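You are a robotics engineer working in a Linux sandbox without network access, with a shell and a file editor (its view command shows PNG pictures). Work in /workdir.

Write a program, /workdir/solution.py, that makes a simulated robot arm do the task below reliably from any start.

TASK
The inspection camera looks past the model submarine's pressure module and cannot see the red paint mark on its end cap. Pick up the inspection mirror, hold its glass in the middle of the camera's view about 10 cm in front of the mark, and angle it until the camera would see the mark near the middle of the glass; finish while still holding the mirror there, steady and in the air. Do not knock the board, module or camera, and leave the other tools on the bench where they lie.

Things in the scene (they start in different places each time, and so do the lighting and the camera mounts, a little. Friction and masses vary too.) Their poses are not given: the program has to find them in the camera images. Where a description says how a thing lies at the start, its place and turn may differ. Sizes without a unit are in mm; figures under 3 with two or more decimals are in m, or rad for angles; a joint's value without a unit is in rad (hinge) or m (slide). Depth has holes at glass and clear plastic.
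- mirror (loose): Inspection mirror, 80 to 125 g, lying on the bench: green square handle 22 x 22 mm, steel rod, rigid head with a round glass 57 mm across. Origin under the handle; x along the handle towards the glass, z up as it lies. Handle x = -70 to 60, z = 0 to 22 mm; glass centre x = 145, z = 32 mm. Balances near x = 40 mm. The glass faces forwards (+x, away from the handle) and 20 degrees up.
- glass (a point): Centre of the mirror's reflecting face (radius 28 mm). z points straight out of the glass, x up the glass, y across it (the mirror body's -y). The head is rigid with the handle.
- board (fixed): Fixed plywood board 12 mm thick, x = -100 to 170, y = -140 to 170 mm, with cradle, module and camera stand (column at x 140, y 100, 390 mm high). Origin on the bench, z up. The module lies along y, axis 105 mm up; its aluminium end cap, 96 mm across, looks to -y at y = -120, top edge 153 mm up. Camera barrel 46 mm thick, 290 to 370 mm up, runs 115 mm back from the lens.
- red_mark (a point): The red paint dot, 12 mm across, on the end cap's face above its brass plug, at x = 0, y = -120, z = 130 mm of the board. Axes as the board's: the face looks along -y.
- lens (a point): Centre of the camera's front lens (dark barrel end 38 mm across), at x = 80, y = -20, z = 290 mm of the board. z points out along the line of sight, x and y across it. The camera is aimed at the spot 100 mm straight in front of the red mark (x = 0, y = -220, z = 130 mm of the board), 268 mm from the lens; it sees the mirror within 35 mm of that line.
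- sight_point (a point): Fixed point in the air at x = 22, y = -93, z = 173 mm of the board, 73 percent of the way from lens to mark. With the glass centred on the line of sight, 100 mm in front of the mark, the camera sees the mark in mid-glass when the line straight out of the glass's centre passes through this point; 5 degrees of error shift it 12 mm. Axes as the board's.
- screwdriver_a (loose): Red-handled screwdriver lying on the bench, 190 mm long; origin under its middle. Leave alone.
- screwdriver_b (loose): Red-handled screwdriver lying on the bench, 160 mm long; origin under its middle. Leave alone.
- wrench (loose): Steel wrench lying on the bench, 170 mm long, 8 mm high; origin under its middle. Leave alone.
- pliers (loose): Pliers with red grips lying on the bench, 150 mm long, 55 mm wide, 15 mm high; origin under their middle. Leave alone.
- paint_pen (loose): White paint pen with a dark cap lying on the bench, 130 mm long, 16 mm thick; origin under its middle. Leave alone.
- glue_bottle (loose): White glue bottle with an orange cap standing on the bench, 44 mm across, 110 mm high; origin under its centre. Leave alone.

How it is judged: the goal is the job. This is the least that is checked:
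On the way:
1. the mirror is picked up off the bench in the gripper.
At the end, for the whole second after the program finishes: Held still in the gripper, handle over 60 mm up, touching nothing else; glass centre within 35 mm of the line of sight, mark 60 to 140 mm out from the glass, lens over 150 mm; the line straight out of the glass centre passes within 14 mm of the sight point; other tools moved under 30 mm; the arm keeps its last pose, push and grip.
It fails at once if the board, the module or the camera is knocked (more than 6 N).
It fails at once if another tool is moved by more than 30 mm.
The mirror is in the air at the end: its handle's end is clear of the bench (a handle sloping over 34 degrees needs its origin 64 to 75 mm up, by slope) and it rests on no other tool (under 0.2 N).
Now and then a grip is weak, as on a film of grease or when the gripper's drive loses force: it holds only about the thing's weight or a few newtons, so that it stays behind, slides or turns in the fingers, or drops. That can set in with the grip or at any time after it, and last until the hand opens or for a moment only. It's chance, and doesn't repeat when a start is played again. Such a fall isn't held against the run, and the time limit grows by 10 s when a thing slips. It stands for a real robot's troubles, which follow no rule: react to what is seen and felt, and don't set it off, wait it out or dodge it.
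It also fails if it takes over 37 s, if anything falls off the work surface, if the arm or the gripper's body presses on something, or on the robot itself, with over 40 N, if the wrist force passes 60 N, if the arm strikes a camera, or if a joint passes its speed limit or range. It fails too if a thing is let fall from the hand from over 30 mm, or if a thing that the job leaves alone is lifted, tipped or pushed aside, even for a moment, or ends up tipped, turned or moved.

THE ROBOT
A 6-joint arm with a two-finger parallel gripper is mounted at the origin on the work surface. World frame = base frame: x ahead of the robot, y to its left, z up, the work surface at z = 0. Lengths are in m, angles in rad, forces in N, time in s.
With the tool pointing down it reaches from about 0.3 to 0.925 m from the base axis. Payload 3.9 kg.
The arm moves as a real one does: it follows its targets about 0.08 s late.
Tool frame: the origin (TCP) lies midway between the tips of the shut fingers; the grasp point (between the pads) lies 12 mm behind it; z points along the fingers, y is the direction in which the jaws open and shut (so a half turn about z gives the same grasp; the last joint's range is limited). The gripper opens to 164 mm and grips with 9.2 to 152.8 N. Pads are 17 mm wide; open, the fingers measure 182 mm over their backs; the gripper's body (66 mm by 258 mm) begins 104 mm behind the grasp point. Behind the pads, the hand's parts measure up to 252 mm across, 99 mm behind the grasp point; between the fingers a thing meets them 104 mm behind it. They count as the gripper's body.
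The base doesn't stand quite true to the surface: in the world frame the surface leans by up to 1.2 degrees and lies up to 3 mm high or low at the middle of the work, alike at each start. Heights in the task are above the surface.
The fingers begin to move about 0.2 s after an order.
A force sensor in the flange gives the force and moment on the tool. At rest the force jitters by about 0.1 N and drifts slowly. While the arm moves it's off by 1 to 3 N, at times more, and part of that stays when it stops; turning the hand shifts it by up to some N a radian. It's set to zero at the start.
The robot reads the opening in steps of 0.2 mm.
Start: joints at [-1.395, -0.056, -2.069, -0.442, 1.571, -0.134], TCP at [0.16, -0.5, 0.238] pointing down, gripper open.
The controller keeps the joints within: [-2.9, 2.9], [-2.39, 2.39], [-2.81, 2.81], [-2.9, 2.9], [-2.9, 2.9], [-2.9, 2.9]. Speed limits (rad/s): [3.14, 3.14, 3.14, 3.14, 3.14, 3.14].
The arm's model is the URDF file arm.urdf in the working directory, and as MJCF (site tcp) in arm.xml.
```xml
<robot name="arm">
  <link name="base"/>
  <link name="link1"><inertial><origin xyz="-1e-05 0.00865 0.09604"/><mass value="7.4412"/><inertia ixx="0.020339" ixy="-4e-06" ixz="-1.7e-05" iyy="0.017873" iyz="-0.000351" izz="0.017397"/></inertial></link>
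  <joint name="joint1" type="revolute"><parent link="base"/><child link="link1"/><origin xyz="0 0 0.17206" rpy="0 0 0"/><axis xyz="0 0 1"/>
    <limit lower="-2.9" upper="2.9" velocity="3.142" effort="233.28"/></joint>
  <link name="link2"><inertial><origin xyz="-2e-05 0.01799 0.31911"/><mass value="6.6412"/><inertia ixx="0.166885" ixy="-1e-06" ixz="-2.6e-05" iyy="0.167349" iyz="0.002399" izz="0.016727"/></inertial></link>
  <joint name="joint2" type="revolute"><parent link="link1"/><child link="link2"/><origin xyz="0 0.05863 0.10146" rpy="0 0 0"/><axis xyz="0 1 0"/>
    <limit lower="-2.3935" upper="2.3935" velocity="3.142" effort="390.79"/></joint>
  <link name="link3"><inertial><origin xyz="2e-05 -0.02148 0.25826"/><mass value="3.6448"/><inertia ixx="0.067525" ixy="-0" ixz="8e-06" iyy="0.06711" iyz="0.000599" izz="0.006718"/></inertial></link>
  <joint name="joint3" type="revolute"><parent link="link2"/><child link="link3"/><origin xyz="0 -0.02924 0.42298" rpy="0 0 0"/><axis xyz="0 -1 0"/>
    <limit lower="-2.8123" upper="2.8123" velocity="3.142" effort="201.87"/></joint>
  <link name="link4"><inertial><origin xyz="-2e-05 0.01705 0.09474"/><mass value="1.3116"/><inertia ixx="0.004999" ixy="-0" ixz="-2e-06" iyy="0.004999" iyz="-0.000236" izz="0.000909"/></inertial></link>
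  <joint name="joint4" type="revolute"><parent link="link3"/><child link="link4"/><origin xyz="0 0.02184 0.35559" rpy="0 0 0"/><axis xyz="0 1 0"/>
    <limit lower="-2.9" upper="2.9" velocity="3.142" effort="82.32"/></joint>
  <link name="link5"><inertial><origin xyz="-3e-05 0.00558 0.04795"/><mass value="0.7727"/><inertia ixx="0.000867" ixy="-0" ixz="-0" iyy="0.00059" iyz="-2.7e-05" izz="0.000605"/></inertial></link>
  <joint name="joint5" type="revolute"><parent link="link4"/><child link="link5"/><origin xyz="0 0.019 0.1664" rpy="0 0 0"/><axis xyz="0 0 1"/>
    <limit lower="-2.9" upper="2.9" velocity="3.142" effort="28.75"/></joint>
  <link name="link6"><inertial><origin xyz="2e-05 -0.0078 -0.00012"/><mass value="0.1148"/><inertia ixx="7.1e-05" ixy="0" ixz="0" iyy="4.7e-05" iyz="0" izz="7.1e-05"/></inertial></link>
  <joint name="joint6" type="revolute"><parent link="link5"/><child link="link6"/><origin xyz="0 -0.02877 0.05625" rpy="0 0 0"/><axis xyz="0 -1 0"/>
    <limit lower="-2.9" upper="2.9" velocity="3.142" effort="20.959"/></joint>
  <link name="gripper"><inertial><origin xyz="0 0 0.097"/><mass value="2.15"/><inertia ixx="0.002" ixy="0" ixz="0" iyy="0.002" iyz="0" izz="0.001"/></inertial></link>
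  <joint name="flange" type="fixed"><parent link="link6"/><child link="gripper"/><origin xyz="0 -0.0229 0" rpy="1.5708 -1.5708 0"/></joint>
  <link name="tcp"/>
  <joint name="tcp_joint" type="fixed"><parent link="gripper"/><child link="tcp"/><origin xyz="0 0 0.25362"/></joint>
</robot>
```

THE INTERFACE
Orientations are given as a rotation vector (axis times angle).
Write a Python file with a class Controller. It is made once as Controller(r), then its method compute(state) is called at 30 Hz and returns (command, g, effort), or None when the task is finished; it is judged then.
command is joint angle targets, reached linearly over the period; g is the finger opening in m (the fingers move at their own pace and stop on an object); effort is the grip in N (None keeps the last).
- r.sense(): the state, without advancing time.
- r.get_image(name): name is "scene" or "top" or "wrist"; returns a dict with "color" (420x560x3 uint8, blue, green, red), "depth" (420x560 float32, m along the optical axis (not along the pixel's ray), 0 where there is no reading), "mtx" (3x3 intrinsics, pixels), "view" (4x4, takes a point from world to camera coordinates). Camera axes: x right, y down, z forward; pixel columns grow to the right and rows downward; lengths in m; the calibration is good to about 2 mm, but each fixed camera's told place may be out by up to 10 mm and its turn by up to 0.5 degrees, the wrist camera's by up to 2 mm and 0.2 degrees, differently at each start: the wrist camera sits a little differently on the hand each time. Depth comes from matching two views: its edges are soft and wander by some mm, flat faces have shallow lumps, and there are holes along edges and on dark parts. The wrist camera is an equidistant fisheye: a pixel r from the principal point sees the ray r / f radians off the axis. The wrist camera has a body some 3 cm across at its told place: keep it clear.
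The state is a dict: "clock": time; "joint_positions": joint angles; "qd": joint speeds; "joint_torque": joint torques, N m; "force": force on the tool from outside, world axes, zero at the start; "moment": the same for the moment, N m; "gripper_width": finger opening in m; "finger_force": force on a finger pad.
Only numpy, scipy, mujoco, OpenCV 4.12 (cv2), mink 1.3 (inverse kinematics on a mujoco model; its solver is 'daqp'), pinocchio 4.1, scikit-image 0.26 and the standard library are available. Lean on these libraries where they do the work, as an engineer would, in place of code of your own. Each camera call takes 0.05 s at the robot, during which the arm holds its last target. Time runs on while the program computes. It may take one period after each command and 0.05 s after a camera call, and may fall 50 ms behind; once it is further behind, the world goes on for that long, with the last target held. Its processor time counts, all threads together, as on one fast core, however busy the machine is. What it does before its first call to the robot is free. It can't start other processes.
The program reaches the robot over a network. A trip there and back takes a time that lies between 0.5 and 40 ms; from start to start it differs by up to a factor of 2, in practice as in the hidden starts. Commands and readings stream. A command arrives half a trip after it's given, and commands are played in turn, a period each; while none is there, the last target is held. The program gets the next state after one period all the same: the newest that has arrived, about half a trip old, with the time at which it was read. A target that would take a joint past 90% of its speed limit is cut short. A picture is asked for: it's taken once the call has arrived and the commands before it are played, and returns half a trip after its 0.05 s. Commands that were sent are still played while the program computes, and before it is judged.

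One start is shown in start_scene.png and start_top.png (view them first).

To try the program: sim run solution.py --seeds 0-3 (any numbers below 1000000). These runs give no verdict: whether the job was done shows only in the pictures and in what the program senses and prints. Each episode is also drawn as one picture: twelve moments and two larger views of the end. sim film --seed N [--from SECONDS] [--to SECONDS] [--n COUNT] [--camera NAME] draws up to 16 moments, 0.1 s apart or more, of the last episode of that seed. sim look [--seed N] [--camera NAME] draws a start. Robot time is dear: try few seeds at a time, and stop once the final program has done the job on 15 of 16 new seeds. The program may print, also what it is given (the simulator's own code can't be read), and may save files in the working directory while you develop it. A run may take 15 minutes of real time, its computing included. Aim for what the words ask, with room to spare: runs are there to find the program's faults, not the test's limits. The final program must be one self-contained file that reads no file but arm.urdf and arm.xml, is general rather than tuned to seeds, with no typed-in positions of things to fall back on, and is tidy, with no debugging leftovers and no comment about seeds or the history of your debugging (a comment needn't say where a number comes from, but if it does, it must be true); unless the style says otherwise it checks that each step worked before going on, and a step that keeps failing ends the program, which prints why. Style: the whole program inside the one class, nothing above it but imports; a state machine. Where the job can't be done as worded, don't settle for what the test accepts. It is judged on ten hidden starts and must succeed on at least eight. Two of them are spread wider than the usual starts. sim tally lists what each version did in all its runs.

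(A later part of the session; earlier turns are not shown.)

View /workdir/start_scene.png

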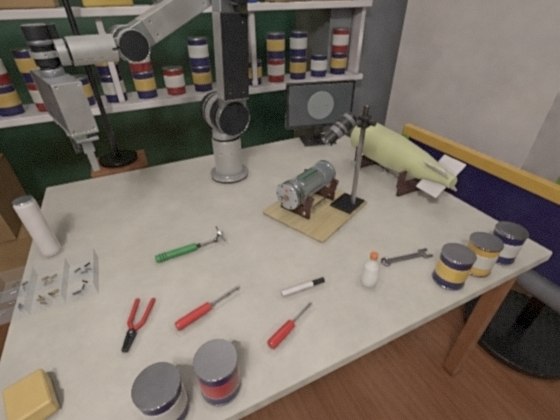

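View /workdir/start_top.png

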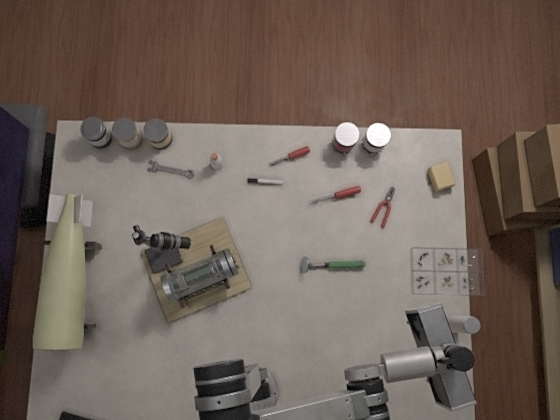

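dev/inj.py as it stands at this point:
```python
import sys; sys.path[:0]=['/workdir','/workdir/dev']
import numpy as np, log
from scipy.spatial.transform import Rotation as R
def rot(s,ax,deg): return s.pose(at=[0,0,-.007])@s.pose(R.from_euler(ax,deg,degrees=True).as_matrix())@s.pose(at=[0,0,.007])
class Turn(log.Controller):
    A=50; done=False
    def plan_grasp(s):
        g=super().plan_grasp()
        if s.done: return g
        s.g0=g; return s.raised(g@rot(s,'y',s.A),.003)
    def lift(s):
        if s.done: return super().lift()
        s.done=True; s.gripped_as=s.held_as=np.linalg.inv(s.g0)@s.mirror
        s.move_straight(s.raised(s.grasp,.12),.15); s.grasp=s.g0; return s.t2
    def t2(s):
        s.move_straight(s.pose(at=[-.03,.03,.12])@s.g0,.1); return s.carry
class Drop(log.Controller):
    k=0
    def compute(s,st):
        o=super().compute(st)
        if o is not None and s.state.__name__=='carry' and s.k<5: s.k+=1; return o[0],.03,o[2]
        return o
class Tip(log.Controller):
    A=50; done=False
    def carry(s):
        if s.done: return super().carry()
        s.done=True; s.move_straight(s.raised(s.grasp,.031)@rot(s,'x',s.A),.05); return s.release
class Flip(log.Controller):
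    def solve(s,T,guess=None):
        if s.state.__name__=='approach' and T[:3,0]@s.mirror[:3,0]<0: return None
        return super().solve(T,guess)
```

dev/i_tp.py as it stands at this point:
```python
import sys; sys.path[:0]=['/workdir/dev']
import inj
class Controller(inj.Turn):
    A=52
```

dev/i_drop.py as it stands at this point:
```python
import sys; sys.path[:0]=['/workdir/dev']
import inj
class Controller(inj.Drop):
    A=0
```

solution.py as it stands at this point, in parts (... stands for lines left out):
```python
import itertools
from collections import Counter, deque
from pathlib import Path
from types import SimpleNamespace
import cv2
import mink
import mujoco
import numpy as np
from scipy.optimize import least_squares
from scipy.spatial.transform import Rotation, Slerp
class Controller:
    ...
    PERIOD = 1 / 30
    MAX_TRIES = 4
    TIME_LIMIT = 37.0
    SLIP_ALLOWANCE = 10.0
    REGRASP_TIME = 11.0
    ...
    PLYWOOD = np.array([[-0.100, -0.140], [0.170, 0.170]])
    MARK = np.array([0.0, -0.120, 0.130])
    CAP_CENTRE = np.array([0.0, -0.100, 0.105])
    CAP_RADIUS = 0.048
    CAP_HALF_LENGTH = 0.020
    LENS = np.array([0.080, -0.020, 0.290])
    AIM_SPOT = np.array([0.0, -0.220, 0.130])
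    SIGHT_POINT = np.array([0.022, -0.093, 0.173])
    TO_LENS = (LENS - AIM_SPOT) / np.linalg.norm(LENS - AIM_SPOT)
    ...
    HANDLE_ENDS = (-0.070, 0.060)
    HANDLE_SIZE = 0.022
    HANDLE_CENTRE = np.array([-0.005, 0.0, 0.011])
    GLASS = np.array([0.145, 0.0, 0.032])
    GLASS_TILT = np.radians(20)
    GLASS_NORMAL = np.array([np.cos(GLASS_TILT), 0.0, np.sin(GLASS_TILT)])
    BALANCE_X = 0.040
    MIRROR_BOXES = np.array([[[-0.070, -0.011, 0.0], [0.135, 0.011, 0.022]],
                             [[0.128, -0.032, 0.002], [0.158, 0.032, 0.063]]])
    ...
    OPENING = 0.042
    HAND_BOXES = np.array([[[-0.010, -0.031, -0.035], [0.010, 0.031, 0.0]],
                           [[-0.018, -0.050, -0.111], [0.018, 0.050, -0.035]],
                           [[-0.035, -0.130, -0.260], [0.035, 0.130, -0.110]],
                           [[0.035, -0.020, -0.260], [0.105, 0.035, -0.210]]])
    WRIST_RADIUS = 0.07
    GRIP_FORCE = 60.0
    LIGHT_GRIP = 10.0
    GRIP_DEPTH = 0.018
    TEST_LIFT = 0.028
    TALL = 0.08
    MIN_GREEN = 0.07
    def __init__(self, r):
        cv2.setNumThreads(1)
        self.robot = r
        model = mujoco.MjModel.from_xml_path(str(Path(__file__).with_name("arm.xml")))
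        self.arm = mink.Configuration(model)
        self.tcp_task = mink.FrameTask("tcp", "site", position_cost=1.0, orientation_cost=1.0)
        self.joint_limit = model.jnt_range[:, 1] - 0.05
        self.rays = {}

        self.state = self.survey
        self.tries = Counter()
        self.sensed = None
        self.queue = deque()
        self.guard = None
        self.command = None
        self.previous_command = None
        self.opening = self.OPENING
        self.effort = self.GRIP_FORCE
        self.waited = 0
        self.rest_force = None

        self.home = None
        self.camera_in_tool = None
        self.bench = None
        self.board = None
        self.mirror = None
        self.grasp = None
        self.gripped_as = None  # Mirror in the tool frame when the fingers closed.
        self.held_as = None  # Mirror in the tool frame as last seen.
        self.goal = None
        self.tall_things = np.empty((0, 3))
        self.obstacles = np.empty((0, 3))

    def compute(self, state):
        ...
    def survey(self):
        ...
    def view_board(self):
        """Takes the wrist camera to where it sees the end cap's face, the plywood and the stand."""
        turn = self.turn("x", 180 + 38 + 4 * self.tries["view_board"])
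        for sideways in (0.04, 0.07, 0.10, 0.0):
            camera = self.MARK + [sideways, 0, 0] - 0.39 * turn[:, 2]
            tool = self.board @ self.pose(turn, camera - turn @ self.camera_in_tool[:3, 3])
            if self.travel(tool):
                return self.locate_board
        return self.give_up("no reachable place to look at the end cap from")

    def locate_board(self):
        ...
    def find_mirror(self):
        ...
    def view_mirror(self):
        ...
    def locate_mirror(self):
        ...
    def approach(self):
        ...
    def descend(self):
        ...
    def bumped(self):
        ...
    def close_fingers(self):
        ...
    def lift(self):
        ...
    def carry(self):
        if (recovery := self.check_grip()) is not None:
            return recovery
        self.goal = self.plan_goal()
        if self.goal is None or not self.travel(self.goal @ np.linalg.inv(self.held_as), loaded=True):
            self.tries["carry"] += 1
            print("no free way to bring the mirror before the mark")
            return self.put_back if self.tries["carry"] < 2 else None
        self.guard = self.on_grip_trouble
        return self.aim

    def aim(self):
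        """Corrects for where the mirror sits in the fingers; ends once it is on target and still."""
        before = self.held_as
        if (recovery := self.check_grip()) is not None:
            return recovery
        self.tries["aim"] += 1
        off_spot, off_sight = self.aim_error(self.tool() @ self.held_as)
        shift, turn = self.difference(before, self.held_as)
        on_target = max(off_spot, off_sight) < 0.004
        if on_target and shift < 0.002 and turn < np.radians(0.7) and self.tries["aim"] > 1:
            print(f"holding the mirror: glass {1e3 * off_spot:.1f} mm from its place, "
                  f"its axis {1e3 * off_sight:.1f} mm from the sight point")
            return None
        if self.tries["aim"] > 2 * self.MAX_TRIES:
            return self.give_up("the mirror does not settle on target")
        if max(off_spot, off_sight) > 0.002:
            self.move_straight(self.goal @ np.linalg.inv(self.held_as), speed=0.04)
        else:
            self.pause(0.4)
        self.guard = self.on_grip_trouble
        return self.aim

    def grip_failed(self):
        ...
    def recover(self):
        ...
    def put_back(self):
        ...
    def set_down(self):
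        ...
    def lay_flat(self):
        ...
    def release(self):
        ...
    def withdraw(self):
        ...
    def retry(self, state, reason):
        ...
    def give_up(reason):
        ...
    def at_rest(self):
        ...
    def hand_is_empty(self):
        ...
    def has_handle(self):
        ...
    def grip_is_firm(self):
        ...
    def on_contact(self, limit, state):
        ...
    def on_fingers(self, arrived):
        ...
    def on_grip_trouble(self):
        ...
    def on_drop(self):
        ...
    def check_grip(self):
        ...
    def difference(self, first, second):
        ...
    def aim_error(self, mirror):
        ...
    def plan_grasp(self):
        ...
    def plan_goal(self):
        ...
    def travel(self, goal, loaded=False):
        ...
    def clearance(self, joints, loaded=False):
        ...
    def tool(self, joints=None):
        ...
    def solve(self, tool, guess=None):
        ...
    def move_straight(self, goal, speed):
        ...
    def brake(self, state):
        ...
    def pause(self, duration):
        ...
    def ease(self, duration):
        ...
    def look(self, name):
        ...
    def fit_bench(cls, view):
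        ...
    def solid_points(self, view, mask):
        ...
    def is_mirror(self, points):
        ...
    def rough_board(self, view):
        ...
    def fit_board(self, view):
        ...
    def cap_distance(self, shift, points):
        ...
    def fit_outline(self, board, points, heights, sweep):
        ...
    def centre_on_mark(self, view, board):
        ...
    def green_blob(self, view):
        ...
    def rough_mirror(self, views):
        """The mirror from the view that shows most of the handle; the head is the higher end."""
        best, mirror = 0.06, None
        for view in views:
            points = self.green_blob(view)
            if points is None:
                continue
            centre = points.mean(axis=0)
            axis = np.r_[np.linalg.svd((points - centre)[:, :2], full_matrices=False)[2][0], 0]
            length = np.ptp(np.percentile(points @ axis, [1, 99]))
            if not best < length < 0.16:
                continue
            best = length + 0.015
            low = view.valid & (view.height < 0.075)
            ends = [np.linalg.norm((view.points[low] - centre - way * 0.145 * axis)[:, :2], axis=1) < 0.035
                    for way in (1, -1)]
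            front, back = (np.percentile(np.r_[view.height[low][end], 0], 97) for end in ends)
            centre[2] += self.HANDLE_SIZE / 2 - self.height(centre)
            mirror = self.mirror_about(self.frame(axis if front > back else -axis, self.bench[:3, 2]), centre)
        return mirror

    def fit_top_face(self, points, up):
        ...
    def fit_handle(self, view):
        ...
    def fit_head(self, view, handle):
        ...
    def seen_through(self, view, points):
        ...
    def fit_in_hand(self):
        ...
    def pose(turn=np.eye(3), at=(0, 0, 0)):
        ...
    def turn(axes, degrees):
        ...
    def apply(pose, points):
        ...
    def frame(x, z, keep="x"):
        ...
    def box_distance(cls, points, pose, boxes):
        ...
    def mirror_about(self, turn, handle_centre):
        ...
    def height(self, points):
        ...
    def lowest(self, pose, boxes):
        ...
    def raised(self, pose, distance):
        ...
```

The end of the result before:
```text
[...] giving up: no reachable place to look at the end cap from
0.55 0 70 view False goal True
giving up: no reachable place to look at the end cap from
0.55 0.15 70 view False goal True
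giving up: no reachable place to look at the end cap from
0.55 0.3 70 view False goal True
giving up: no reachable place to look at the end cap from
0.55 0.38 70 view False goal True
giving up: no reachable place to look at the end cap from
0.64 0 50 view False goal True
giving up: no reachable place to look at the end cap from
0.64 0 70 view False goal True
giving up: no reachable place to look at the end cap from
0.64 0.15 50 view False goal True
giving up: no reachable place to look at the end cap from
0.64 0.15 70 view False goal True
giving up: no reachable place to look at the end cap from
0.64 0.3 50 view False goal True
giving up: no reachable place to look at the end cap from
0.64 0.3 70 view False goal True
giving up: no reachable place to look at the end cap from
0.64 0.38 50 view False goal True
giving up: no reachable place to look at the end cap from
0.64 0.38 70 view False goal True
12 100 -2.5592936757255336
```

```bash
cd /workdir; python - <<'E'
s=open('solution.py').read()
a='''        turn = self.turn("x", 180 + 38 + 4 * self.tries["view_board"])
        for sideways in (0.04, 0.07, 0.10, 0.0):
'''
b='''        for tilt, sideways in itertools.product((38, 28, 18), (0.04, 0.07, 0.10, 0.0)):
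            turn = self.turn("x", 180 + tilt + 4 * self.tries["view_board"])
'''
assert a in s; open('solution.py','w').write(s.replace(a,b))
E
python dev/synth.py | tail -5
mk(){ printf "import sys; sys.path[:0]=['/workdir/dev']\nimport inj\nclass Controller(inj.$2):\n    A=$3\n" > dev/i_$1.py; }
mk tp Turn 50; sim run dev/i_tp.py --seeds 21; sim run dev/i_drop.py --seeds 20
```

```text
-90 0 approach descend err ([-0.0, 0.4, 0.3], [0.01, 0.01, -0.01]) goal ([-43.1, -354.3, 83.4], [59.18, -17.3, -83.49]) tilt 19.0 low 0.053 True
-90 12 approach descend err ([0.4, 0.3, 0.1], [-0.01, -0.03, -0.03]) goal ([-43.1, -354.3, 83.4], [59.18, -17.3, -83.49]) tilt 19.0 low 0.053 True
180 0 approach descend err ([0.5, 0.3, 0.4], [0.04, -0.09, -0.01]) goal ([-11.4, -338.4, 88.3], [82.25, -34.6, -180.0]) tilt 35.0 low 0.032 True
180 12 approach descend err ([0.6, -0.2, 0.4], [-0.13, -0.04, -0.01]) goal ([-11.4, -338.4, 88.3], [82.25, -34.6, -180.0]) tilt 35.0 low 0.032 True
0 100 -2.5592936757255336
seed 21: ran (24.37 s, 0.11 s of it while the program computed)
  peaks (forces smoothed over 0.04 s; joint_speed as a share of its limit): {'wrist_N': 4.13, 'joint_speed': 0.53}
  printed:
       board ([392.8, 288.7, 3.6], [15.0, -0.28, 0.55]) -> ([388.9, 288.4, 5.6], [17.4, -0.65, 0.43])
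       mirror ([550.7, -295.4, -0.7], [79.84, -0.71, -0.09]) grasp (([40.0, 0.0, 4.0], [-180.0, 0.0, -180.0]), np.float64(0.099))
       9.7 in hand ([12.7, 0.0, 28.6], [180.0, 49.74, 180.0]) 38.3 0.021835999999999998 [ 0.9 -0.8 -0.8]
    9.7 s: the grip is weak or the mirror moved in it
       mirror ([553.0, -291.1, -0.7], [80.46, -0.6, -0.1]) grasp (([40.0, 0.0, 4.0], [180.0, 0.0, 180.0]), np.float64(0.099))
       19.8 in hand ([40.6, -0.0, 3.0], [180.0, 0.19, 180.0]) 60.0 0.02163 [ 0.9 -0.8 -0.2]
       20.5 in hand ([40.6, -0.0, 3.1], [180.0, 0.16, 180.0]) 60.0 0.02163 [ 0.4 -0.9 -1.1]
       22.4 in hand ([40.1, -0.0, 3.0], [180.0, 0.15, 180.0]) 60.0 0.02163 [ 0.6 -0.4 -1.3]
       22.9 in hand ([40.4, -0.0, 3.0], [180.0, 0.2, 180.0]) 60.0 0.02163 [ 0.6 -0.5 -1. ]
    holding the mirror: glass 0.2 mm from its place, its axis 0.3 mm from the sight point
       locate_board@0.0 locate_mirror@1.6 descend@4.3 close_fingers@5.8 lift@6.7 t2@7.2 carry@8.1 set_down@9.7 release@11.9 withdraw@13.9 find_mirror@14.9 locate_mirror@16.0 descend@17.3 close_fingers@18.4 lift@19.3 carry@19.8 aim@20.5 END@22.9
       saved 16
seed 21 drawn, picture: /workdir/pics/film_22_21.png
1 run
seed 20: ran (17.38 s, 0.08 s of it while the program computed)
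  peaks (forces smoothed over 0.04 s; joint_speed as a share of its limit): {'wrist_N': 4.01, 'joint_speed': 0.42}
  printed:
       board ([350.3, 235.6, 6.1], [24.0, -0.55, 0.59]) -> ([354.3, 250.5, 6.1], [29.79, -0.67, 0.48])
       mirror ([547.4, -391.9, -1.7], [165.03, 0.12, -0.77]) grasp (([40.0, 0.0, 4.0], [-180.0, 0.0, -180.0]), np.float64(0.044))
       5.5 in hand ([40.7, 0.0, 3.2], [-180.0, 0.18, -180.0]) 60.0 0.02163 [-6.4 -5.3  0.7]
    6.4 s: the mirror is no longer in the fingers
       mirror ([546.4, -390.5, -1.6], [165.03, 0.08, -0.77]) grasp (([40.0, 0.0, 4.0], [180.0, 0.0, 180.0]), np.float64(0.045))
       11.3 in hand ([40.8, 0.0, 3.2], [180.0, 0.15, 180.0]) 60.0 0.02163 [-6.4 -5.5  0.7]
       12.0 in hand ([40.6, 0.0, 3.3], [180.0, 0.11, 180.0]) 60.0 0.02163 [-6.2 -5.3 -0.8]
       15.4 in hand ([40.7, 0.0, 3.2], [180.0, 0.11, 180.0]) 60.0 0.02163 [-0.2  0.2 -1. ]
       15.9 in hand ([40.4, 0.0, 3.2], [180.0, 0.12, 180.0]) 60.0 0.02163 [-0.4  0.1 -0.9]
    holding the mirror: glass 0.2 mm from its place, its axis 0.0 mm from the sight point
       locate_board@0.0 locate_mirror@1.6 descend@3.2 close_fingers@4.2 lift@5.0 carry@5.5 grip_failed@5.8 recover@6.1 withdraw@6.4 find_mirror@7.0 locate_mirror@8.0 descend@8.9 close_fingers@9.9 lift@10.8 carry@11.3 aim@12.0 END@15.9
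       saved 17
seed 20 drawn, picture: /workdir/pics/film_23_20.png
1 run
```

```bash
cd /workdir; python - <<'E'
s=open('solution.py').read()
def rep(a,b):
    global s
    assert s.count(a)==1,(s.count(a),a)
    s=s.replace(a,b)
rep('''        model = mujoco.MjModel.from_xml_path(str(Path(__file__).with_name("arm.xml")))
''','''        folder = Path.cwd() if Path("arm.xml").exists() else Path(__file__).parent
        model = mujoco.MjModel.from_xml_path(str(folder / "arm.xml"))
''')
rep('''            self.tries["carry"] += 1
            print("no free way to bring the mirror before the mark")
            return self.put_back if self.tries["carry"] < 2 else None
''','''            return self.retry(self.put_back, "no free way to bring the mirror before the mark")
''')
rep("shift < 0.002 and turn < np.radians(0.7)","shift < 0.0015 and turn < np.radians(0.4)")
rep('''        if self.tries["aim"] > 2 * self.MAX_TRIES:
            return self.give_up("the mirror does not settle on target")
''','''        if self.tries["aim"] > self.MAX_TRIES + 1:
            print("the mirror does not settle on target")
            return self.grip_failed
''')
rep('''from the view that shows most of the handle; the head is the higher end."""
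        best, mirror = 0.06, None
''','''from the view that shows the handle's length best; the head is the higher end."""
        least_error, mirror = 0.07, None
''')
rep('''            length = np.ptp(np.percentile(points @ axis, [1, 99]))
            if not best < length < 0.16:
                continue
            best = length + 0.015
''','''            error = abs(np.ptp(np.percentile(points @ axis, [1, 99])) - np.ptp(self.HANDLE_ENDS))
            if error > least_error:
                continue
            least_error = error - 0.01
''')
open('solution.py','w').write(s)
E
python dev/marg.py 0 1 2 3 4 5 6 7 8 9 10 11 12 13 15 17 | cut -d'|' -f3-; awk 'length>115' solution.py; cat solution.py | sed -n 1,330p
```

```text
 len 0.1289 head [0.0, 0.97] | rough mirror [([-6.0, -6.0], 0), ([1.0, -3.0], 1)] 301 green 0.18 0.17
 len 0.129 head [0.0, 1.0] | rough mirror [([4.0, 1.0], -1), ([-6.0, -7.0], 0)] 241 green 0.2 0.15
 len 0.1291 head [0.0, 1.0] | rough mirror [([-5.0, 5.0], 1), ([-5.0, -6.0], 1)] 265 green 0.14 0.15
 len 0.1284 head [0.0, 1.0] | rough mirror [([-3.0, -2.0], -1), ([-4.0, 2.0], 1)] 288 green 0.21 0.17
 len 0.1292 head [0.0, 0.99] | rough mirror [([-10.0, 3.0], 0), ([-1.0, -2.0], -1)] 305 green 0.13 0.19
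 len 0.1286 head [0.0, 1.0] | rough mirror [([1.0, 13.0], 0), ([-2.0, 4.0], 0)] 288 green 0.2 0.18
 len 0.1292 head [0.0, 0.99] | rough mirror [([5.0, -10.0], 0), ([6.0, 1.0], -1)] 281 green 0.23 0.19
 len 0.1284 head [0.0, 0.99] | rough mirror [([21.0, 5.0], 0), ([-6.0, -3.0], 0)] 281 green 0.18 0.15
 len 0.1294 head [0.0, 0.99] | rough mirror [([-6.0, 4.0], 0), ([-7.0, -9.0], 1)] 299 green 0.15 0.13
 len 0.1299 head [0.0, 0.99] | rough mirror [([0.0, 3.0], 0), ([-4.0, -6.0], -3)] 298 green 0.23 0.18
 len 0.1286 head [0.0, 1.0] | rough mirror [([-4.0, 2.0], 0), ([0.0, -2.0], 1)] 289 green 0.22 0.17
 len 0.1286 head [0.0, 1.0] | rough mirror [([-4.0, 14.0], 0), ([-12.0, 1.0], -1)] 272 green 0.18 0.17
 len 0.1293 head [0.0, 1.0] | rough mirror [([14.0, -6.0], 0), ([-3.0, -4.0], -1)] 253 green 0.11 0.13
 len 0.1283 head [0.0, 1.0] | rough mirror [([4.0, 6.0], -1), ([5.0, -1.0], 0)] 293 green 0.21 0.16
 len 0.1303 head [0.0, 0.99] | rough mirror [([-7.0, 4.0], 0), ([2.0, 2.0], 0)] 282 green 0.11 0.16
 len 0.1288 head [0.0, 0.96] | rough mirror [([2.0, 13.0], 0), ([-10.0, 2.0], 0)] 223 green 0.19 0.11
import itertools
from collections import Counter, deque
from pathlib import Path
from types import SimpleNamespace

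import cv2
import mink
import mujoco
import numpy as np
from scipy.optimize import least_squares
from scipy.spatial.transform import Rotation, Slerp


class Controller:
    """Picks up the inspection mirror and holds it so that the inspection camera sees the red mark.

    A state machine. A state is a method that runs once the arm has played its queued motion and
    come to rest; it checks the step before, may queue the next motion and returns the next state.
    While the arm moves, a guard may cut the motion short and name another state.

    The fixed cameras give rough places only; whatever has to be exact comes from the wrist camera.
    Poses are 4x4 matrices, in the world frame unless said otherwise. Boxes are (low, high) corners.
    """

    PERIOD = 1 / 30
    MAX_TRIES = 4
    TIME_LIMIT = 37.0
    SLIP_ALLOWANCE = 10.0
    REGRASP_TIME = 11.0

    # Board frame.
    PLYWOOD = np.array([[-0.100, -0.140], [0.170, 0.170]])
    MARK = np.array([0.0, -0.120, 0.130])
    CAP_CENTRE = np.array([0.0, -0.100, 0.105])
    CAP_RADIUS = 0.048
    CAP_HALF_LENGTH = 0.020
    LENS = np.array([0.080, -0.020, 0.290])
    AIM_SPOT = np.array([0.0, -0.220, 0.130])
    SIGHT_POINT = np.array([0.022, -0.093, 0.173])
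    TO_LENS = (LENS - AIM_SPOT) / np.linalg.norm(LENS - AIM_SPOT)

    # Mirror frame.
    HANDLE_ENDS = (-0.070, 0.060)
    HANDLE_SIZE = 0.022
    HANDLE_CENTRE = np.array([-0.005, 0.0, 0.011])
    GLASS = np.array([0.145, 0.0, 0.032])
    GLASS_TILT = np.radians(20)
    GLASS_NORMAL = np.array([np.cos(GLASS_TILT), 0.0, np.sin(GLASS_TILT)])
    BALANCE_X = 0.040
    MIRROR_BOXES = np.array([[[-0.070, -0.011, 0.0], [0.135, 0.011, 0.022]],
                             [[0.128, -0.032, 0.002], [0.158, 0.032, 0.063]]])

    # Tool frame: fingertips at OPENING, upper fingers, body, wrist camera.
    OPENING = 0.042
    HAND_BOXES = np.array([[[-0.010, -0.031, -0.035], [0.010, 0.031, 0.0]],
                           [[-0.018, -0.050, -0.111], [0.018, 0.050, -0.035]],
                           [[-0.035, -0.130, -0.260], [0.035, 0.130, -0.110]],
                           [[0.035, -0.020, -0.260], [0.105, 0.035, -0.210]]])
    WRIST_RADIUS = 0.07
    GRIP_FORCE = 60.0
    LIGHT_GRIP = 10.0
    GRIP_DEPTH = 0.018
    TEST_LIFT = 0.028
    TALL = 0.08
    MIN_GREEN = 0.07

    def __init__(self, r):
        cv2.setNumThreads(1)
        self.robot = r
        folder = Path.cwd() if Path("arm.xml").exists() else Path(__file__).parent
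        model = mujoco.MjModel.from_xml_path(str(folder / "arm.xml"))
        self.arm = mink.Configuration(model)
        self.tcp_task = mink.FrameTask("tcp", "site", position_cost=1.0, orientation_cost=1.0)
        self.joint_limit = model.jnt_range[:, 1] - 0.05
        self.rays = {}

        self.state = self.survey
        self.tries = Counter()
        self.sensed = None
        self.queue = deque()
        self.guard = None
        self.command = None
        self.previous_command = None
        self.opening = self.OPENING
        self.effort = self.GRIP_FORCE
        self.waited = 0
        self.rest_force = None

        self.home = None
        self.camera_in_tool = None
        self.bench = None
        self.board = None
        self.mirror = None
        self.grasp = None
        self.gripped_as = None  # Mirror in the tool frame when the fingers closed.
        self.held_as = None  # Mirror in the tool frame as last seen.
        self.goal = None
        self.tall_things = np.empty((0, 3))
        self.obstacles = np.empty((0, 3))

    def compute(self, state):
        self.sensed = state
        if self.command is None:
            self.home = np.array(state["joint_positions"])
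            self.command = self.previous_command = self.home
        if self.guard is not None and (interruption := self.guard()) is not None:
            self.guard = None
            self.state = interruption
        while not self.queue and self.at_rest():
            self.guard = None
            self.rest_force = np.array(state["force"])
            self.state = self.state()
            if self.state is None:
                return None
        self.previous_command = self.command
        if self.queue:
            self.command = self.queue.popleft()
            self.waited = 0
        else:
            self.waited += 1
        return self.command, self.opening, self.effort

    # ------------------------------------------------------------------ states

    def survey(self):
        """Rough places of the board and the mirror, and of everything tall."""
        wrist = self.look("wrist")
        self.camera_in_tool = np.linalg.inv(self.tool()) @ wrist.pose
        self.bench = self.fit_bench(wrist)
        top = self.look("top")
        self.board = self.rough_board(top)
        if self.board is None:
            return self.retry(self.survey, "the board is not seen from above")
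        self.mirror = self.rough_mirror([top, self.look("scene")])
        below_hand = top.height < self.height(self.tool()[:3, 3]) - 0.04
        self.tall_things = self.solid_points(top, (top.height > self.TALL) & below_hand)
        self.obstacles = self.tall_things
        return self.view_board

    def view_board(self):
        """Takes the wrist camera to where it sees the end cap's face, the plywood and the stand."""
        for tilt, sideways in itertools.product((38, 28, 18), (0.04, 0.07, 0.10, 0.0)):
            turn = self.turn("x", 180 + tilt + 4 * self.tries["view_board"])
            camera = self.MARK + [sideways, 0, 0] - 0.39 * turn[:, 2]
            tool = self.board @ self.pose(turn, camera - turn @ self.camera_in_tool[:3, 3])
            if self.travel(tool):
                return self.locate_board
        return self.give_up("no reachable place to look at the end cap from")

    def locate_board(self):
        view = self.look("wrist")
        self.bench = self.fit_bench(view)
        board = self.fit_board(view)
        if board is None:
            return self.retry(self.view_board, "the end cap, plywood and lens are not recognised")
        self.board = board
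        stand = self.solid_points(view, view.height > self.TALL)
        self.tall_things = self.obstacles = np.vstack([self.tall_things, stand])
        return self.find_mirror if self.mirror is None else self.view_mirror

    def find_mirror(self):
        """Searches for a mirror whose place is not known."""
        self.mirror = self.rough_mirror([self.look(name) for name in ("top", "scene", "wrist")])
        self.obstacles = self.tall_things
        if self.mirror is not None:
            return self.view_mirror
        self.travel(self.tool(self.home))
        return self.retry(self.find_mirror, "the mirror is not seen")

    def view_mirror(self):
        """Takes the wrist camera above the middle of the mirror, or a little aside on a retry."""
        retries = self.tries["find_mirror"] + self.tries["view_mirror"]
        middle = self.apply(self.mirror, [0.05, 0.03 * (0, 1, -1)[retries % 3], 0])
        for height, side in itertools.product((0.42, 0.50, 0.62), (-1, 1)):
            turn = self.frame(side * self.mirror[:3, 0], -self.bench[:3, 2], keep="z")
            camera = middle + (height - self.height(middle)) * self.bench[:3, 2]
            if self.travel(self.pose(turn, camera - turn @ self.camera_in_tool[:3, 3])):
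                return self.locate_mirror
        return self.give_up("no reachable place to look at the mirror from")

    def locate_mirror(self):
        view = self.look("wrist")
        self.bench = self.fit_bench(view)
        handle = self.fit_handle(view)
        if handle is None:
            return self.retry(self.find_mirror, "the wrist camera does not see the handle")
        mirror = self.fit_head(view, handle)
        if mirror is None:
            other_way = self.frame(-self.mirror[:3, 0], self.bench[:3, 2])
            self.mirror = self.mirror_about(other_way, handle[:3, 3])
            return self.retry(self.view_mirror, "the mirror's head is not seen")
        self.mirror = mirror
        around = self.solid_points(view, view.height > 0.004)
        self.obstacles = np.vstack([self.tall_things, around[~self.is_mirror(around)]])
        return self.approach

    def approach(self):
        self.grasp = self.plan_grasp()
        if self.grasp is None or not self.travel(self.grasp @ self.pose(at=[0, 0, -0.06])):
            return self.retry(self.view_mirror, "no free way to grasp the handle")
        return self.descend

    def descend(self):
        self.move_straight(self.grasp, speed=0.08)
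        self.guard = lambda: self.on_contact(10.0, self.bumped)
        return self.close_fingers

    def bumped(self):
        return self.retry(self.withdraw, "the fingers met something on the way down")

    def close_fingers(self):
        self.opening = 0.0
        self.pause(1.0)
        self.guard = lambda: self.on_fingers(self.grip_is_firm() or self.hand_is_empty())
        return self.lift

    def lift(self):
        """Checks the grip and lifts the mirror just off the bench."""
        self.gripped_as = self.held_as = self.fit_in_hand() if self.has_handle() else None
        if self.held_as is None:
            return self.retry(self.release, "the fingers did not close on the handle")
        self.move_straight(self.raised(self.tool(self.command), self.TEST_LIFT), speed=0.06)
        self.guard = self.on_grip_trouble
        return self.carry

    def carry(self):
        if (recovery := self.check_grip()) is not None:
            return recovery
        self.goal = self.plan_goal()
        if self.goal is None or not self.travel(self.goal @ np.linalg.inv(self.held_as), loaded=True):
            return self.retry(self.put_back, "no free way to bring the mirror before the mark")
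        self.guard = self.on_grip_trouble
        return self.aim

    def aim(self):
        """Corrects for where the mirror sits in the fingers; ends once it is on target and still."""
        before = self.held_as
        if (recovery := self.check_grip()) is not None:
            return recovery
        self.tries["aim"] += 1
        off_spot, off_sight = self.aim_error(self.tool() @ self.held_as)
        shift, turn = self.difference(before, self.held_as)
        on_target = max(off_spot, off_sight) < 0.004
        if on_target and shift < 0.0015 and turn < np.radians(0.4) and self.tries["aim"] > 1:
            print(f"holding the mirror: glass {1e3 * off_spot:.1f} mm from its place, "
                  f"its axis {1e3 * off_sight:.1f} mm from the sight point")
            return None
        if self.tries["aim"] > self.MAX_TRIES + 1:
            print("the mirror does not settle on target")
            return self.grip_failed
        if max(off_spot, off_sight) > 0.002:
            self.move_straight(self.goal @ np.linalg.inv(self.held_as), speed=0.04)
        else:
            self.pause(0.4)
        self.guard = self.on_grip_trouble
        return self.aim

    def grip_failed(self):
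        """Fingers that have lost the handle are given time to shut, which shows the hand to be empty."""
        self.tries["aim"] = 0
        if not self.has_handle():
            self.pause(0.4)
            self.guard = lambda: self.on_fingers(self.hand_is_empty())
        return self.recover

    def recover(self):
        """A mirror that is gone is sought again; one that slipped is put back and gripped afresh."""
        if self.hand_is_empty():
            return self.retry(self.release, "the mirror is no longer in the fingers")
        if (seen := self.fit_in_hand()) is not None:
            self.held_as = seen
        return self.retry(self.put_back, "the grip is weak or the mirror moved in it")

    def put_back(self):
        """Takes the mirror above where it lay, as level as the hand can make it."""
        level = self.mirror @ np.linalg.inv(self.held_as)
        pitch = Rotation.from_matrix(self.grasp[:3, :3].T @ level[:3, :3]).as_rotvec(degrees=True)[1]
        room = self.clearance(self.solve(self.grasp))
        for most in (35, 20, 0):
            tool = self.grasp @ self.pose(self.turn("y", np.clip(pitch, -most, most)))
            tool = self.raised(tool, max(0.0, 0.003 - self.lowest(tool, self.HAND_BOXES)))
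            joints = self.solve(tool)
            if joints is not None and self.clearance(joints) > min(0.015, 0.8 * room):
                break
        self.grasp = tool
        hanging = -self.lowest(tool @ self.held_as, self.MIRROR_BOXES)
        above = self.raised(tool, max(hanging, 0.0) + self.TEST_LIFT)
        if np.linalg.norm((self.tool() - tool)[:2, 3]) > 0.01:
            if not self.travel(above, loaded=True):
                return self.give_up("no free way to put the mirror back")
            self.guard = self.on_drop
        return self.set_down

    def set_down(self):
        self.move_straight(self.grasp, speed=0.035)
        self.guard = lambda: self.on_drop() or self.on_contact(5.0, self.lay_flat)
        return self.release

    def lay_flat(self):
        """One end has touched down early: a light grip lets the mirror pivot onto the bench."""
        if np.linalg.norm((self.tool() - self.grasp)[:3, 3]) > 0.008:
            self.effort = self.LIGHT_GRIP
            self.pause(0.3)
            self.move_straight(self.grasp, speed=0.035)
            self.guard = lambda: self.on_drop() or self.on_contact(8.0, self.release)
        return self.release

    def release(self):
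        self.opening, self.effort = self.OPENING, self.GRIP_FORCE
        self.pause(1.0)
        self.guard = lambda: self.on_fingers(self.sensed["gripper_width"] > self.OPENING - 0.002)
        return self.withdraw

    def withdraw(self):
        tool = self.tool(self.command)
        self.move_straight(self.raised(tool, max(0.03, 0.17 - self.height(tool[:3, 3]))), speed=0.2)
        return self.find_mirror

    def retry(self, state, reason):
        """Goes on to the state unless it has been fallen back on too often."""
        self.tries[state.__name__] += 1
        if self.tries[state.__name__] > self.MAX_TRIES:
            return self.give_up(reason)
        print(f"{self.sensed['clock']:.1f} s: {reason}")
        return state

    @staticmethod
    def give_up(reason):
        print(f"giving up: {reason}")
```

```bash
cd /workdir; sim run solution.py --seeds 1000-1007
```

```text
seed 1000: ran (11.19 s, 0.1 s of it while the program computed)
  peaks (forces smoothed over 0.04 s; joint_speed as a share of its limit): {'wrist_N': 4.28, 'joint_speed': 0.44}
  printed:
    holding the mirror: glass 0.1 mm from its place, its axis 0.1 mm from the sight point
seed 1001: ran (11.41 s, 0.12 s of it while the program computed)
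  peaks (forces smoothed over 0.04 s; joint_speed as a share of its limit): {'wrist_N': 4.44, 'joint_speed': 0.54}
  printed:
    holding the mirror: glass 0.2 mm from its place, its axis 0.1 mm from the sight point
seed 1002: ran (11.43 s, 0.1 s of it while the program computed)
  peaks (forces smoothed over 0.04 s; joint_speed as a share of its limit): {'wrist_N': 4.52, 'joint_speed': 0.53}
  printed:
    holding the mirror: glass 0.2 mm from its place, its axis 0.0 mm from the sight point
seed 1003: ran (11.15 s, 0.11 s of it while the program computed)
  peaks (forces smoothed over 0.04 s; joint_speed as a share of its limit): {'wrist_N': 3.85, 'joint_speed': 0.5}
  printed:
    holding the mirror: glass 0.6 mm from its place, its axis 0.2 mm from the sight point
seed 1004: ran (10.72 s, 0.1 s of it while the program computed)
  peaks (forces smoothed over 0.04 s; joint_speed as a share of its limit): {'wrist_N': 4.51, 'joint_speed': 0.49}
  printed:
    holding the mirror: glass 0.2 mm from its place, its axis 0.2 mm from the sight point
seed 1005: ran (10.62 s, 0.12 s of it while the program computed)
  peaks (forces smoothed over 0.04 s; joint_speed as a share of its limit): {'wrist_N': 4.17, 'joint_speed': 0.5}
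  printed:
    holding the mirror: glass 0.2 mm from its place, its axis 0.2 mm from the sight point
seed 1006: ran (10.69 s, 0.09 s of it while the program computed)
  peaks (forces smoothed over 0.04 s; joint_speed as a share of its limit): {'wrist_N': 3.53, 'joint_speed': 0.5}
  printed:
    holding the mirror: glass 0.2 mm from its place, its axis 0.2 mm from the sight point
seed 1007: ran (10.88 s, 0.15 s of it while the program computed)
  peaks (forces smoothed over 0.04 s; joint_speed as a share of its limit): {'wrist_N': 3.53, 'joint_speed': 0.53}
  printed:
    holding the mirror: glass 0.3 mm from its place, its axis 0.4 mm from the sight point
seed 1000 drawn, picture: /workdir/pics/film_31_1000.png
seed 1001 drawn, picture: /workdir/pics/film_31_1001.png
seed 1002 drawn, picture: /workdir/pics/film_31_1002.png
seed 1003 drawn, picture: /workdir/pics/film_31_1003.png
seed 1004 drawn, picture: /workdir/pics/film_31_1004.png
seed 1005 drawn, picture: /workdir/pics/film_31_1005.png
seed 1006 drawn, picture: /workdir/pics/film_31_1006.png
seed 1007 drawn, picture: /workdir/pics/film_31_1007.png
8 run
```

```bash
cd /workdir; sim run solution.py --seeds 1008-1015 | grep -v drawn; python - <<'E'
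import cv2,glob,numpy as np
for k,rng in enumerate((range(1000,1008),range(1008,1016))):
    t=[]
    for s in rng:
        im=cv2.imread(sorted(glob.glob(f'pics/film_*_{s}.png'))[-1])
        a=np.hstack([cv2.resize(im[675:1125,0:600][60:300,180:400],(293,320)),cv2.resize(im[675:1125,600:1200][140:353,150:500],(526,320),interpolation=cv2.INTER_CUBIC)])
        cv2.putText(a,str(s),(5,25),0,.8,(0,255,255),2);t.append(a)
    cv2.imwrite(f'e{k}.png',np.vstack([np.hstack(t[i:i+2]) for i in range(0,8,2)]))
E
```

View /workdir/e0.png

View /workdir/e1.png

```text
seed 1008: ran (12.02 s, 0.09 s of it while the program computed)
  peaks (forces smoothed over 0.04 s; joint_speed as a share of its limit): {'wrist_N': 4.02, 'joint_speed': 0.54}
  printed:
    holding the mirror: glass 0.4 mm from its place, its axis 0.3 mm from the sight point
seed 1009: ran (10.8 s, 0.14 s of it while the program computed)
  peaks (forces smoothed over 0.04 s; joint_speed as a share of its limit): {'wrist_N': 4.23, 'joint_speed': 0.51}
  printed:
    holding the mirror: glass 0.2 mm from its place, its axis 0.2 mm from the sight point
seed 1010: ran (11.27 s, 0.14 s of it while the program computed)
  peaks (forces smoothed over 0.04 s; joint_speed as a share of its limit): {'wrist_N': 4.12, 'joint_speed': 0.49}
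  printed:
    holding the mirror: glass 0.4 mm from its place, its axis 0.1 mm from the sight point
seed 1011: ran (11.57 s, 0.08 s of it while the program computed)
  peaks (forces smoothed over 0.04 s; joint_speed as a share of its limit): {'wrist_N': 4.42, 'joint_speed': 0.41}
  printed:
    holding the mirror: glass 0.0 mm from its place, its axis 0.1 mm from the sight point
seed 1012: ran (11.69 s, 0.12 s of it while the program computed)
  peaks (forces smoothed over 0.04 s; joint_speed as a share of its limit): {'wrist_N': 4.08, 'joint_speed': 0.54}
  printed:
    holding the mirror: glass 0.2 mm from its place, its axis 0.1 mm from the sight point
seed 1013: ran (10.81 s, 0.11 s of it while the program computed)
  peaks (forces smoothed over 0.04 s; joint_speed as a share of its limit): {'wrist_N': 4.67, 'joint_speed': 0.49}
  printed:
    holding the mirror: glass 0.1 mm from its place, its axis 0.1 mm from the sight point
seed 1014: ran (11.01 s, 0.1 s of it while the program computed)
  peaks (forces smoothed over 0.04 s; joint_speed as a share of its limit): {'wrist_N': 4.03, 'joint_speed': 0.48}
  printed:
    holding the mirror: glass 0.2 mm from its place, its axis 0.1 mm from the sight point
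seed 1015: ran (11.57 s, 0.14 s of it while the program computed)
  peaks (forces smoothed over 0.04 s; joint_speed as a share of its limit): {'wrist_N': 4.11, 'joint_speed': 0.45}
  printed:
    holding the mirror: glass 0.0 mm from its place, its axis 0.0 mm from the sight point
8 run
```

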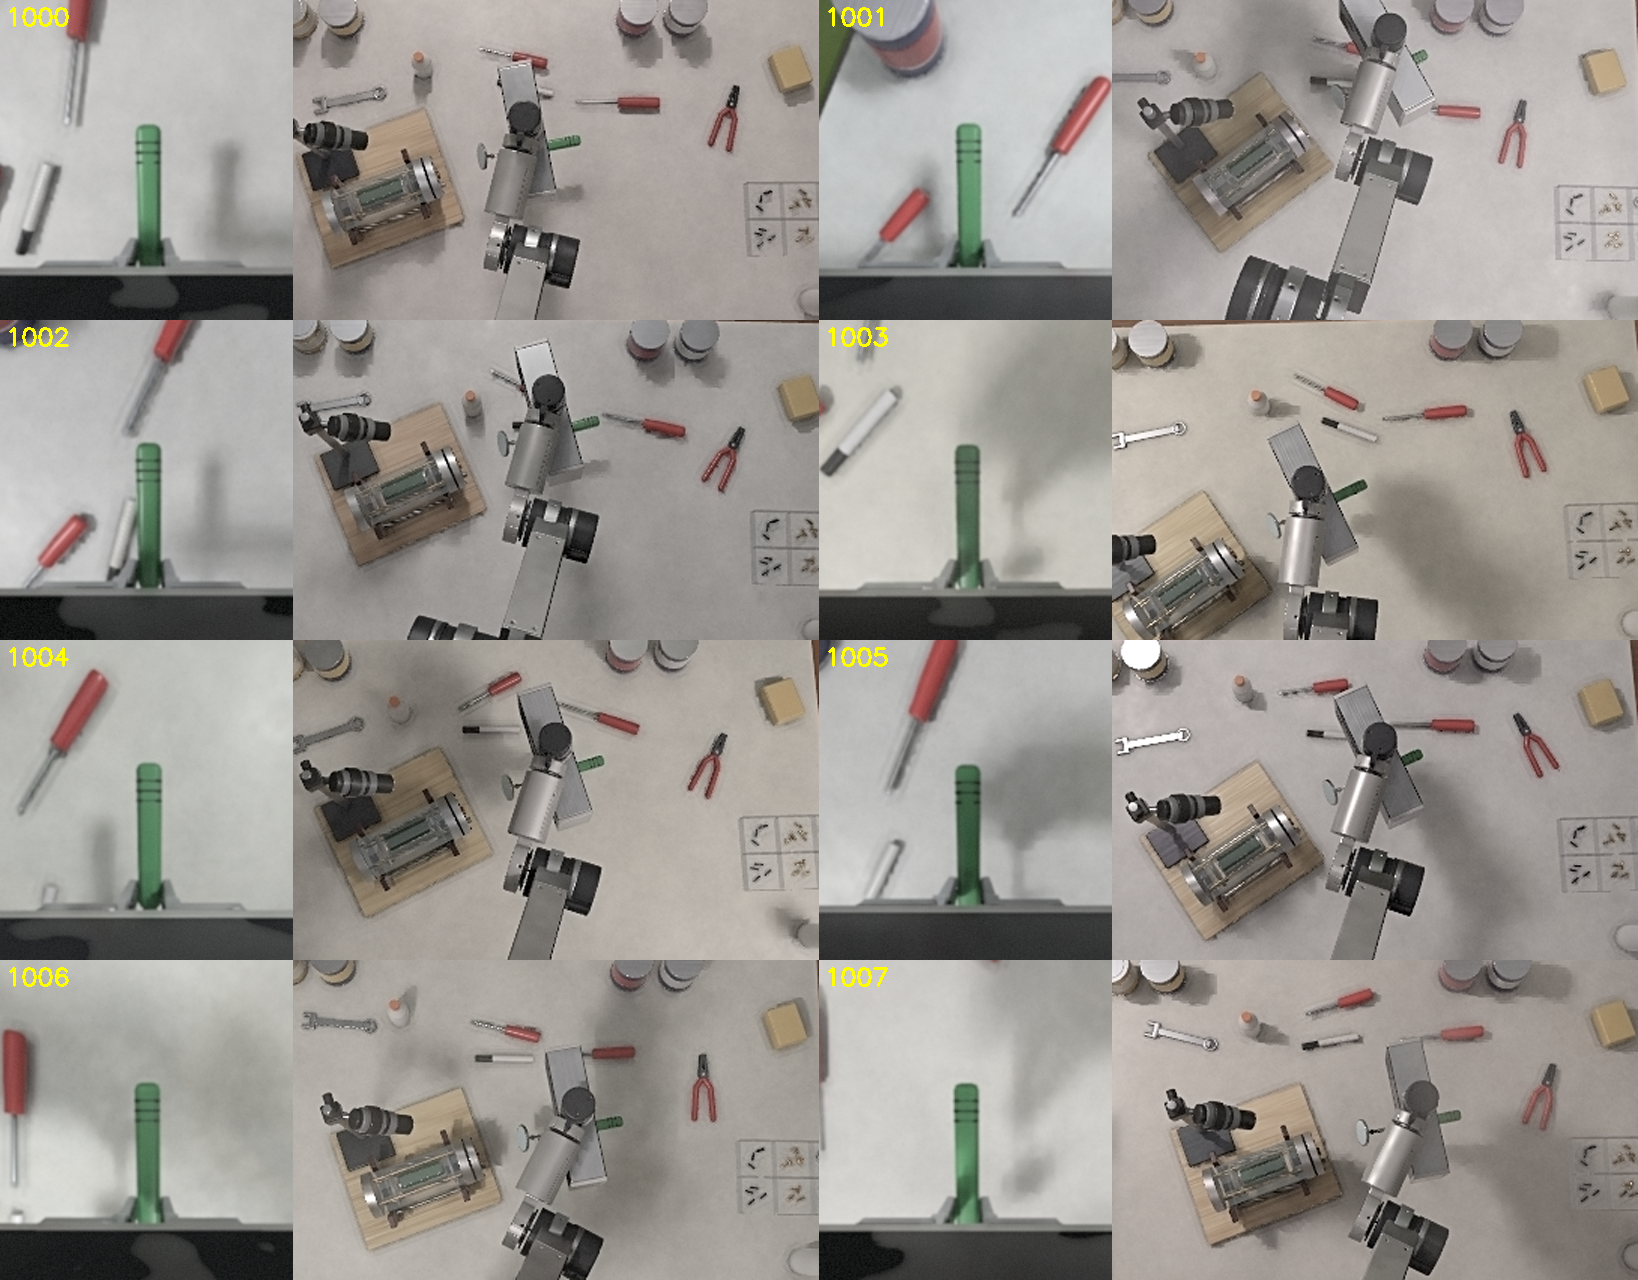

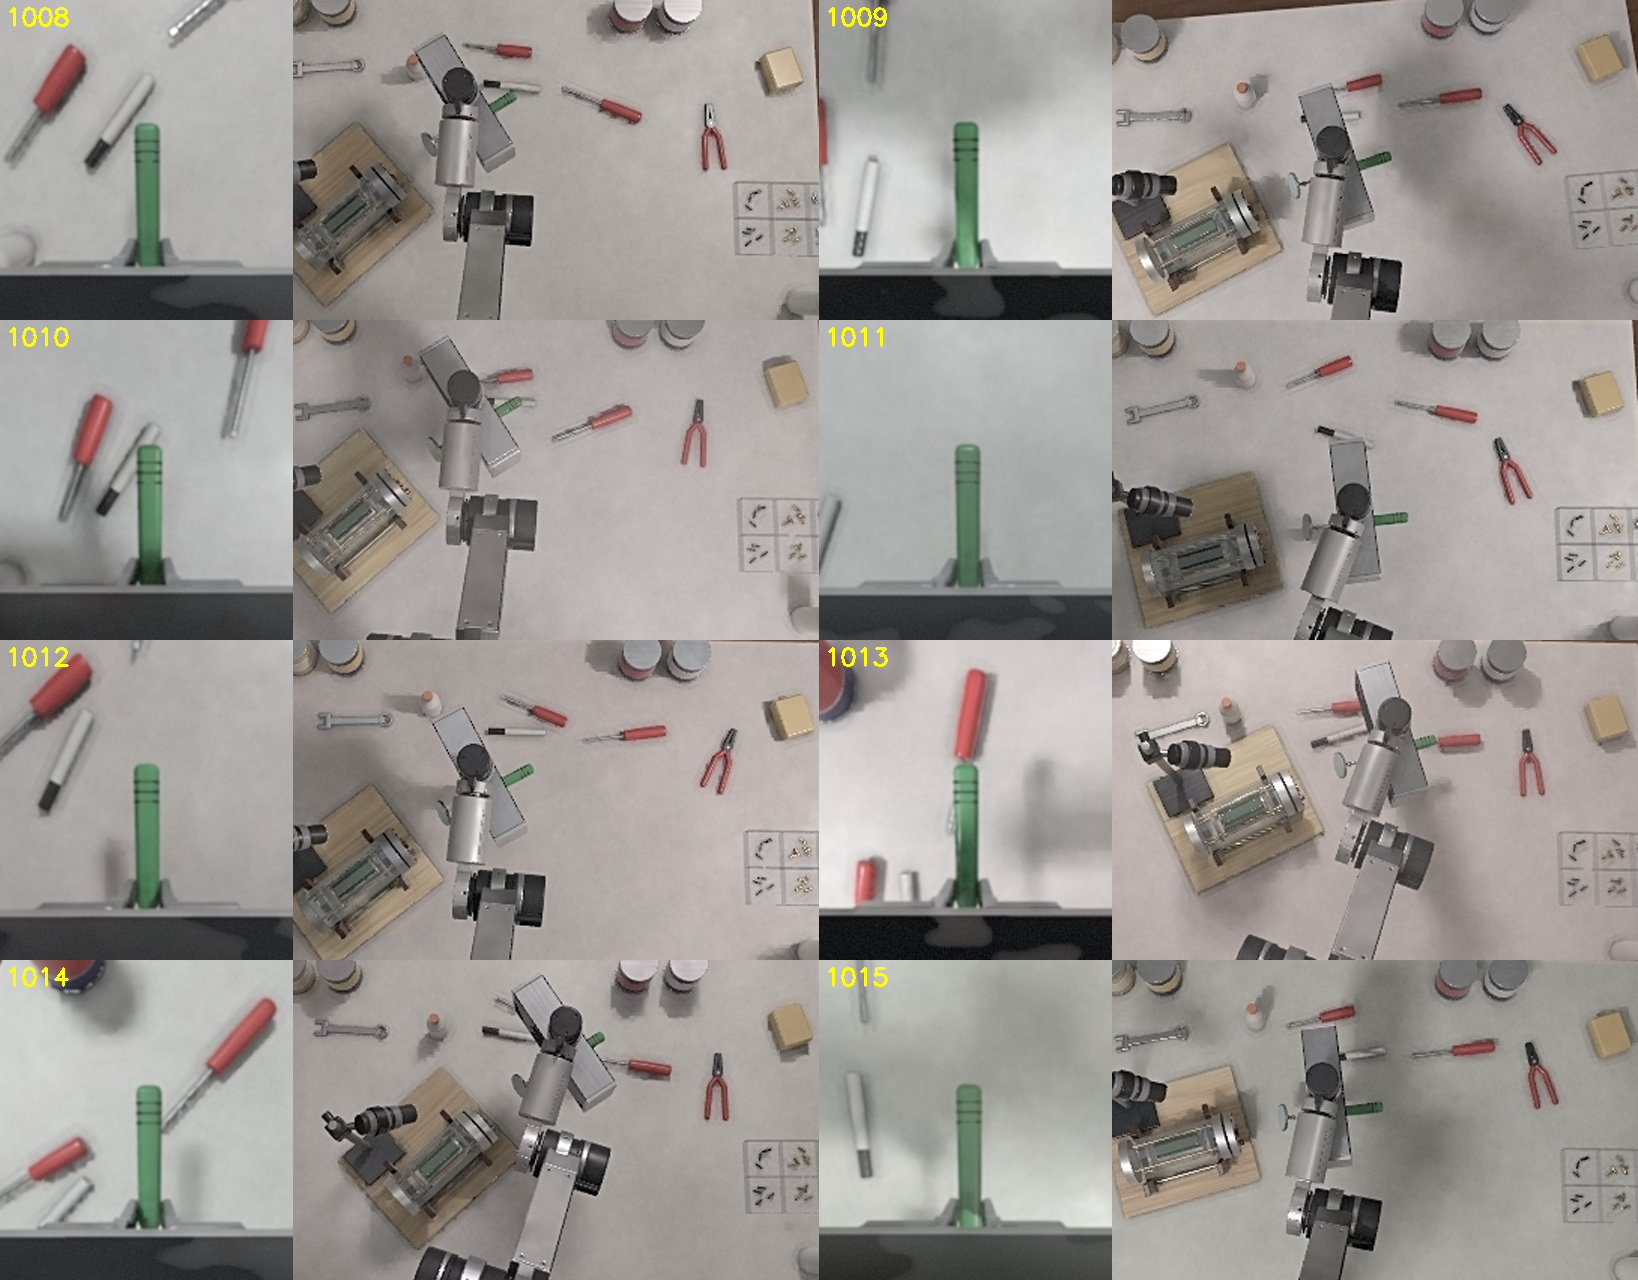

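```bash
cd /workdir; sim tally; rm -rf m.png m2.png e0.png e1.png __pycache__ dev/__pycache__; grep -n -i -E "seed|debug|pickle|imwrite" solution.py; wc -l solution.py; ls
```

```text
version 1, dev/probe0.py: 2 runs, on seeds 0-1; peak wrist force 0 N, highest fall 0 mm, largest shift of a thing to be left alone 0 mm
version 2, dev/probe1.py: 1 runs, on seeds 0; peak wrist force 0 N, highest fall 0 mm, largest shift of a thing to be left alone 0 mm
version 3, dev/probe1.py: 1 runs, on seeds 0; peak wrist force 2 N, highest fall 0 mm, largest shift of a thing to be left alone 0 mm
version 4, dev/log.py: 12 runs, on seeds 0-11; peak wrist force 5 N, highest fall 0 mm, largest shift of a thing to be left alone 0 mm
version 5, dev/i_tp.py: 1 runs, on seeds 20; peak wrist force 4 N, highest fall 0 mm, largest shift of a thing to be left alone 0 mm
version 6, dev/i_tn.py: 1 runs, on seeds 21; peak wrist force 6 N, highest fall 0 mm, largest shift of a thing to be left alone 0 mm
version 7, dev/i_drop.py: 2 runs, on seeds 20,22; peak wrist force 26 N, highest fall 0 mm, largest shift of a thing to be left alone 0 mm
version 8, dev/i_tip.py: 1 runs, on seeds 7; peak wrist force 4 N, highest fall 6 mm, largest shift of a thing to be left alone 0 mm
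version 9, dev/i_flip.py: 1 runs, on seeds 23; peak wrist force 4 N, highest fall 0 mm, largest shift of a thing to be left alone 0 mm
version 10, dev/i_tp.py: 1 runs, on seeds 21; peak wrist force 4 N, highest fall 0 mm, largest shift of a thing to be left alone 0 mm
version 11, solution.py as it stands: 16 runs, on seeds 1000-1015; peak wrist force 5 N, highest fall 0 mm, largest shift of a thing to be left alone 0 mm
792 solution.py
arm.urdf
arm.xml
data
dev
pics
solution.py
start_scene.png
start_top.png
```

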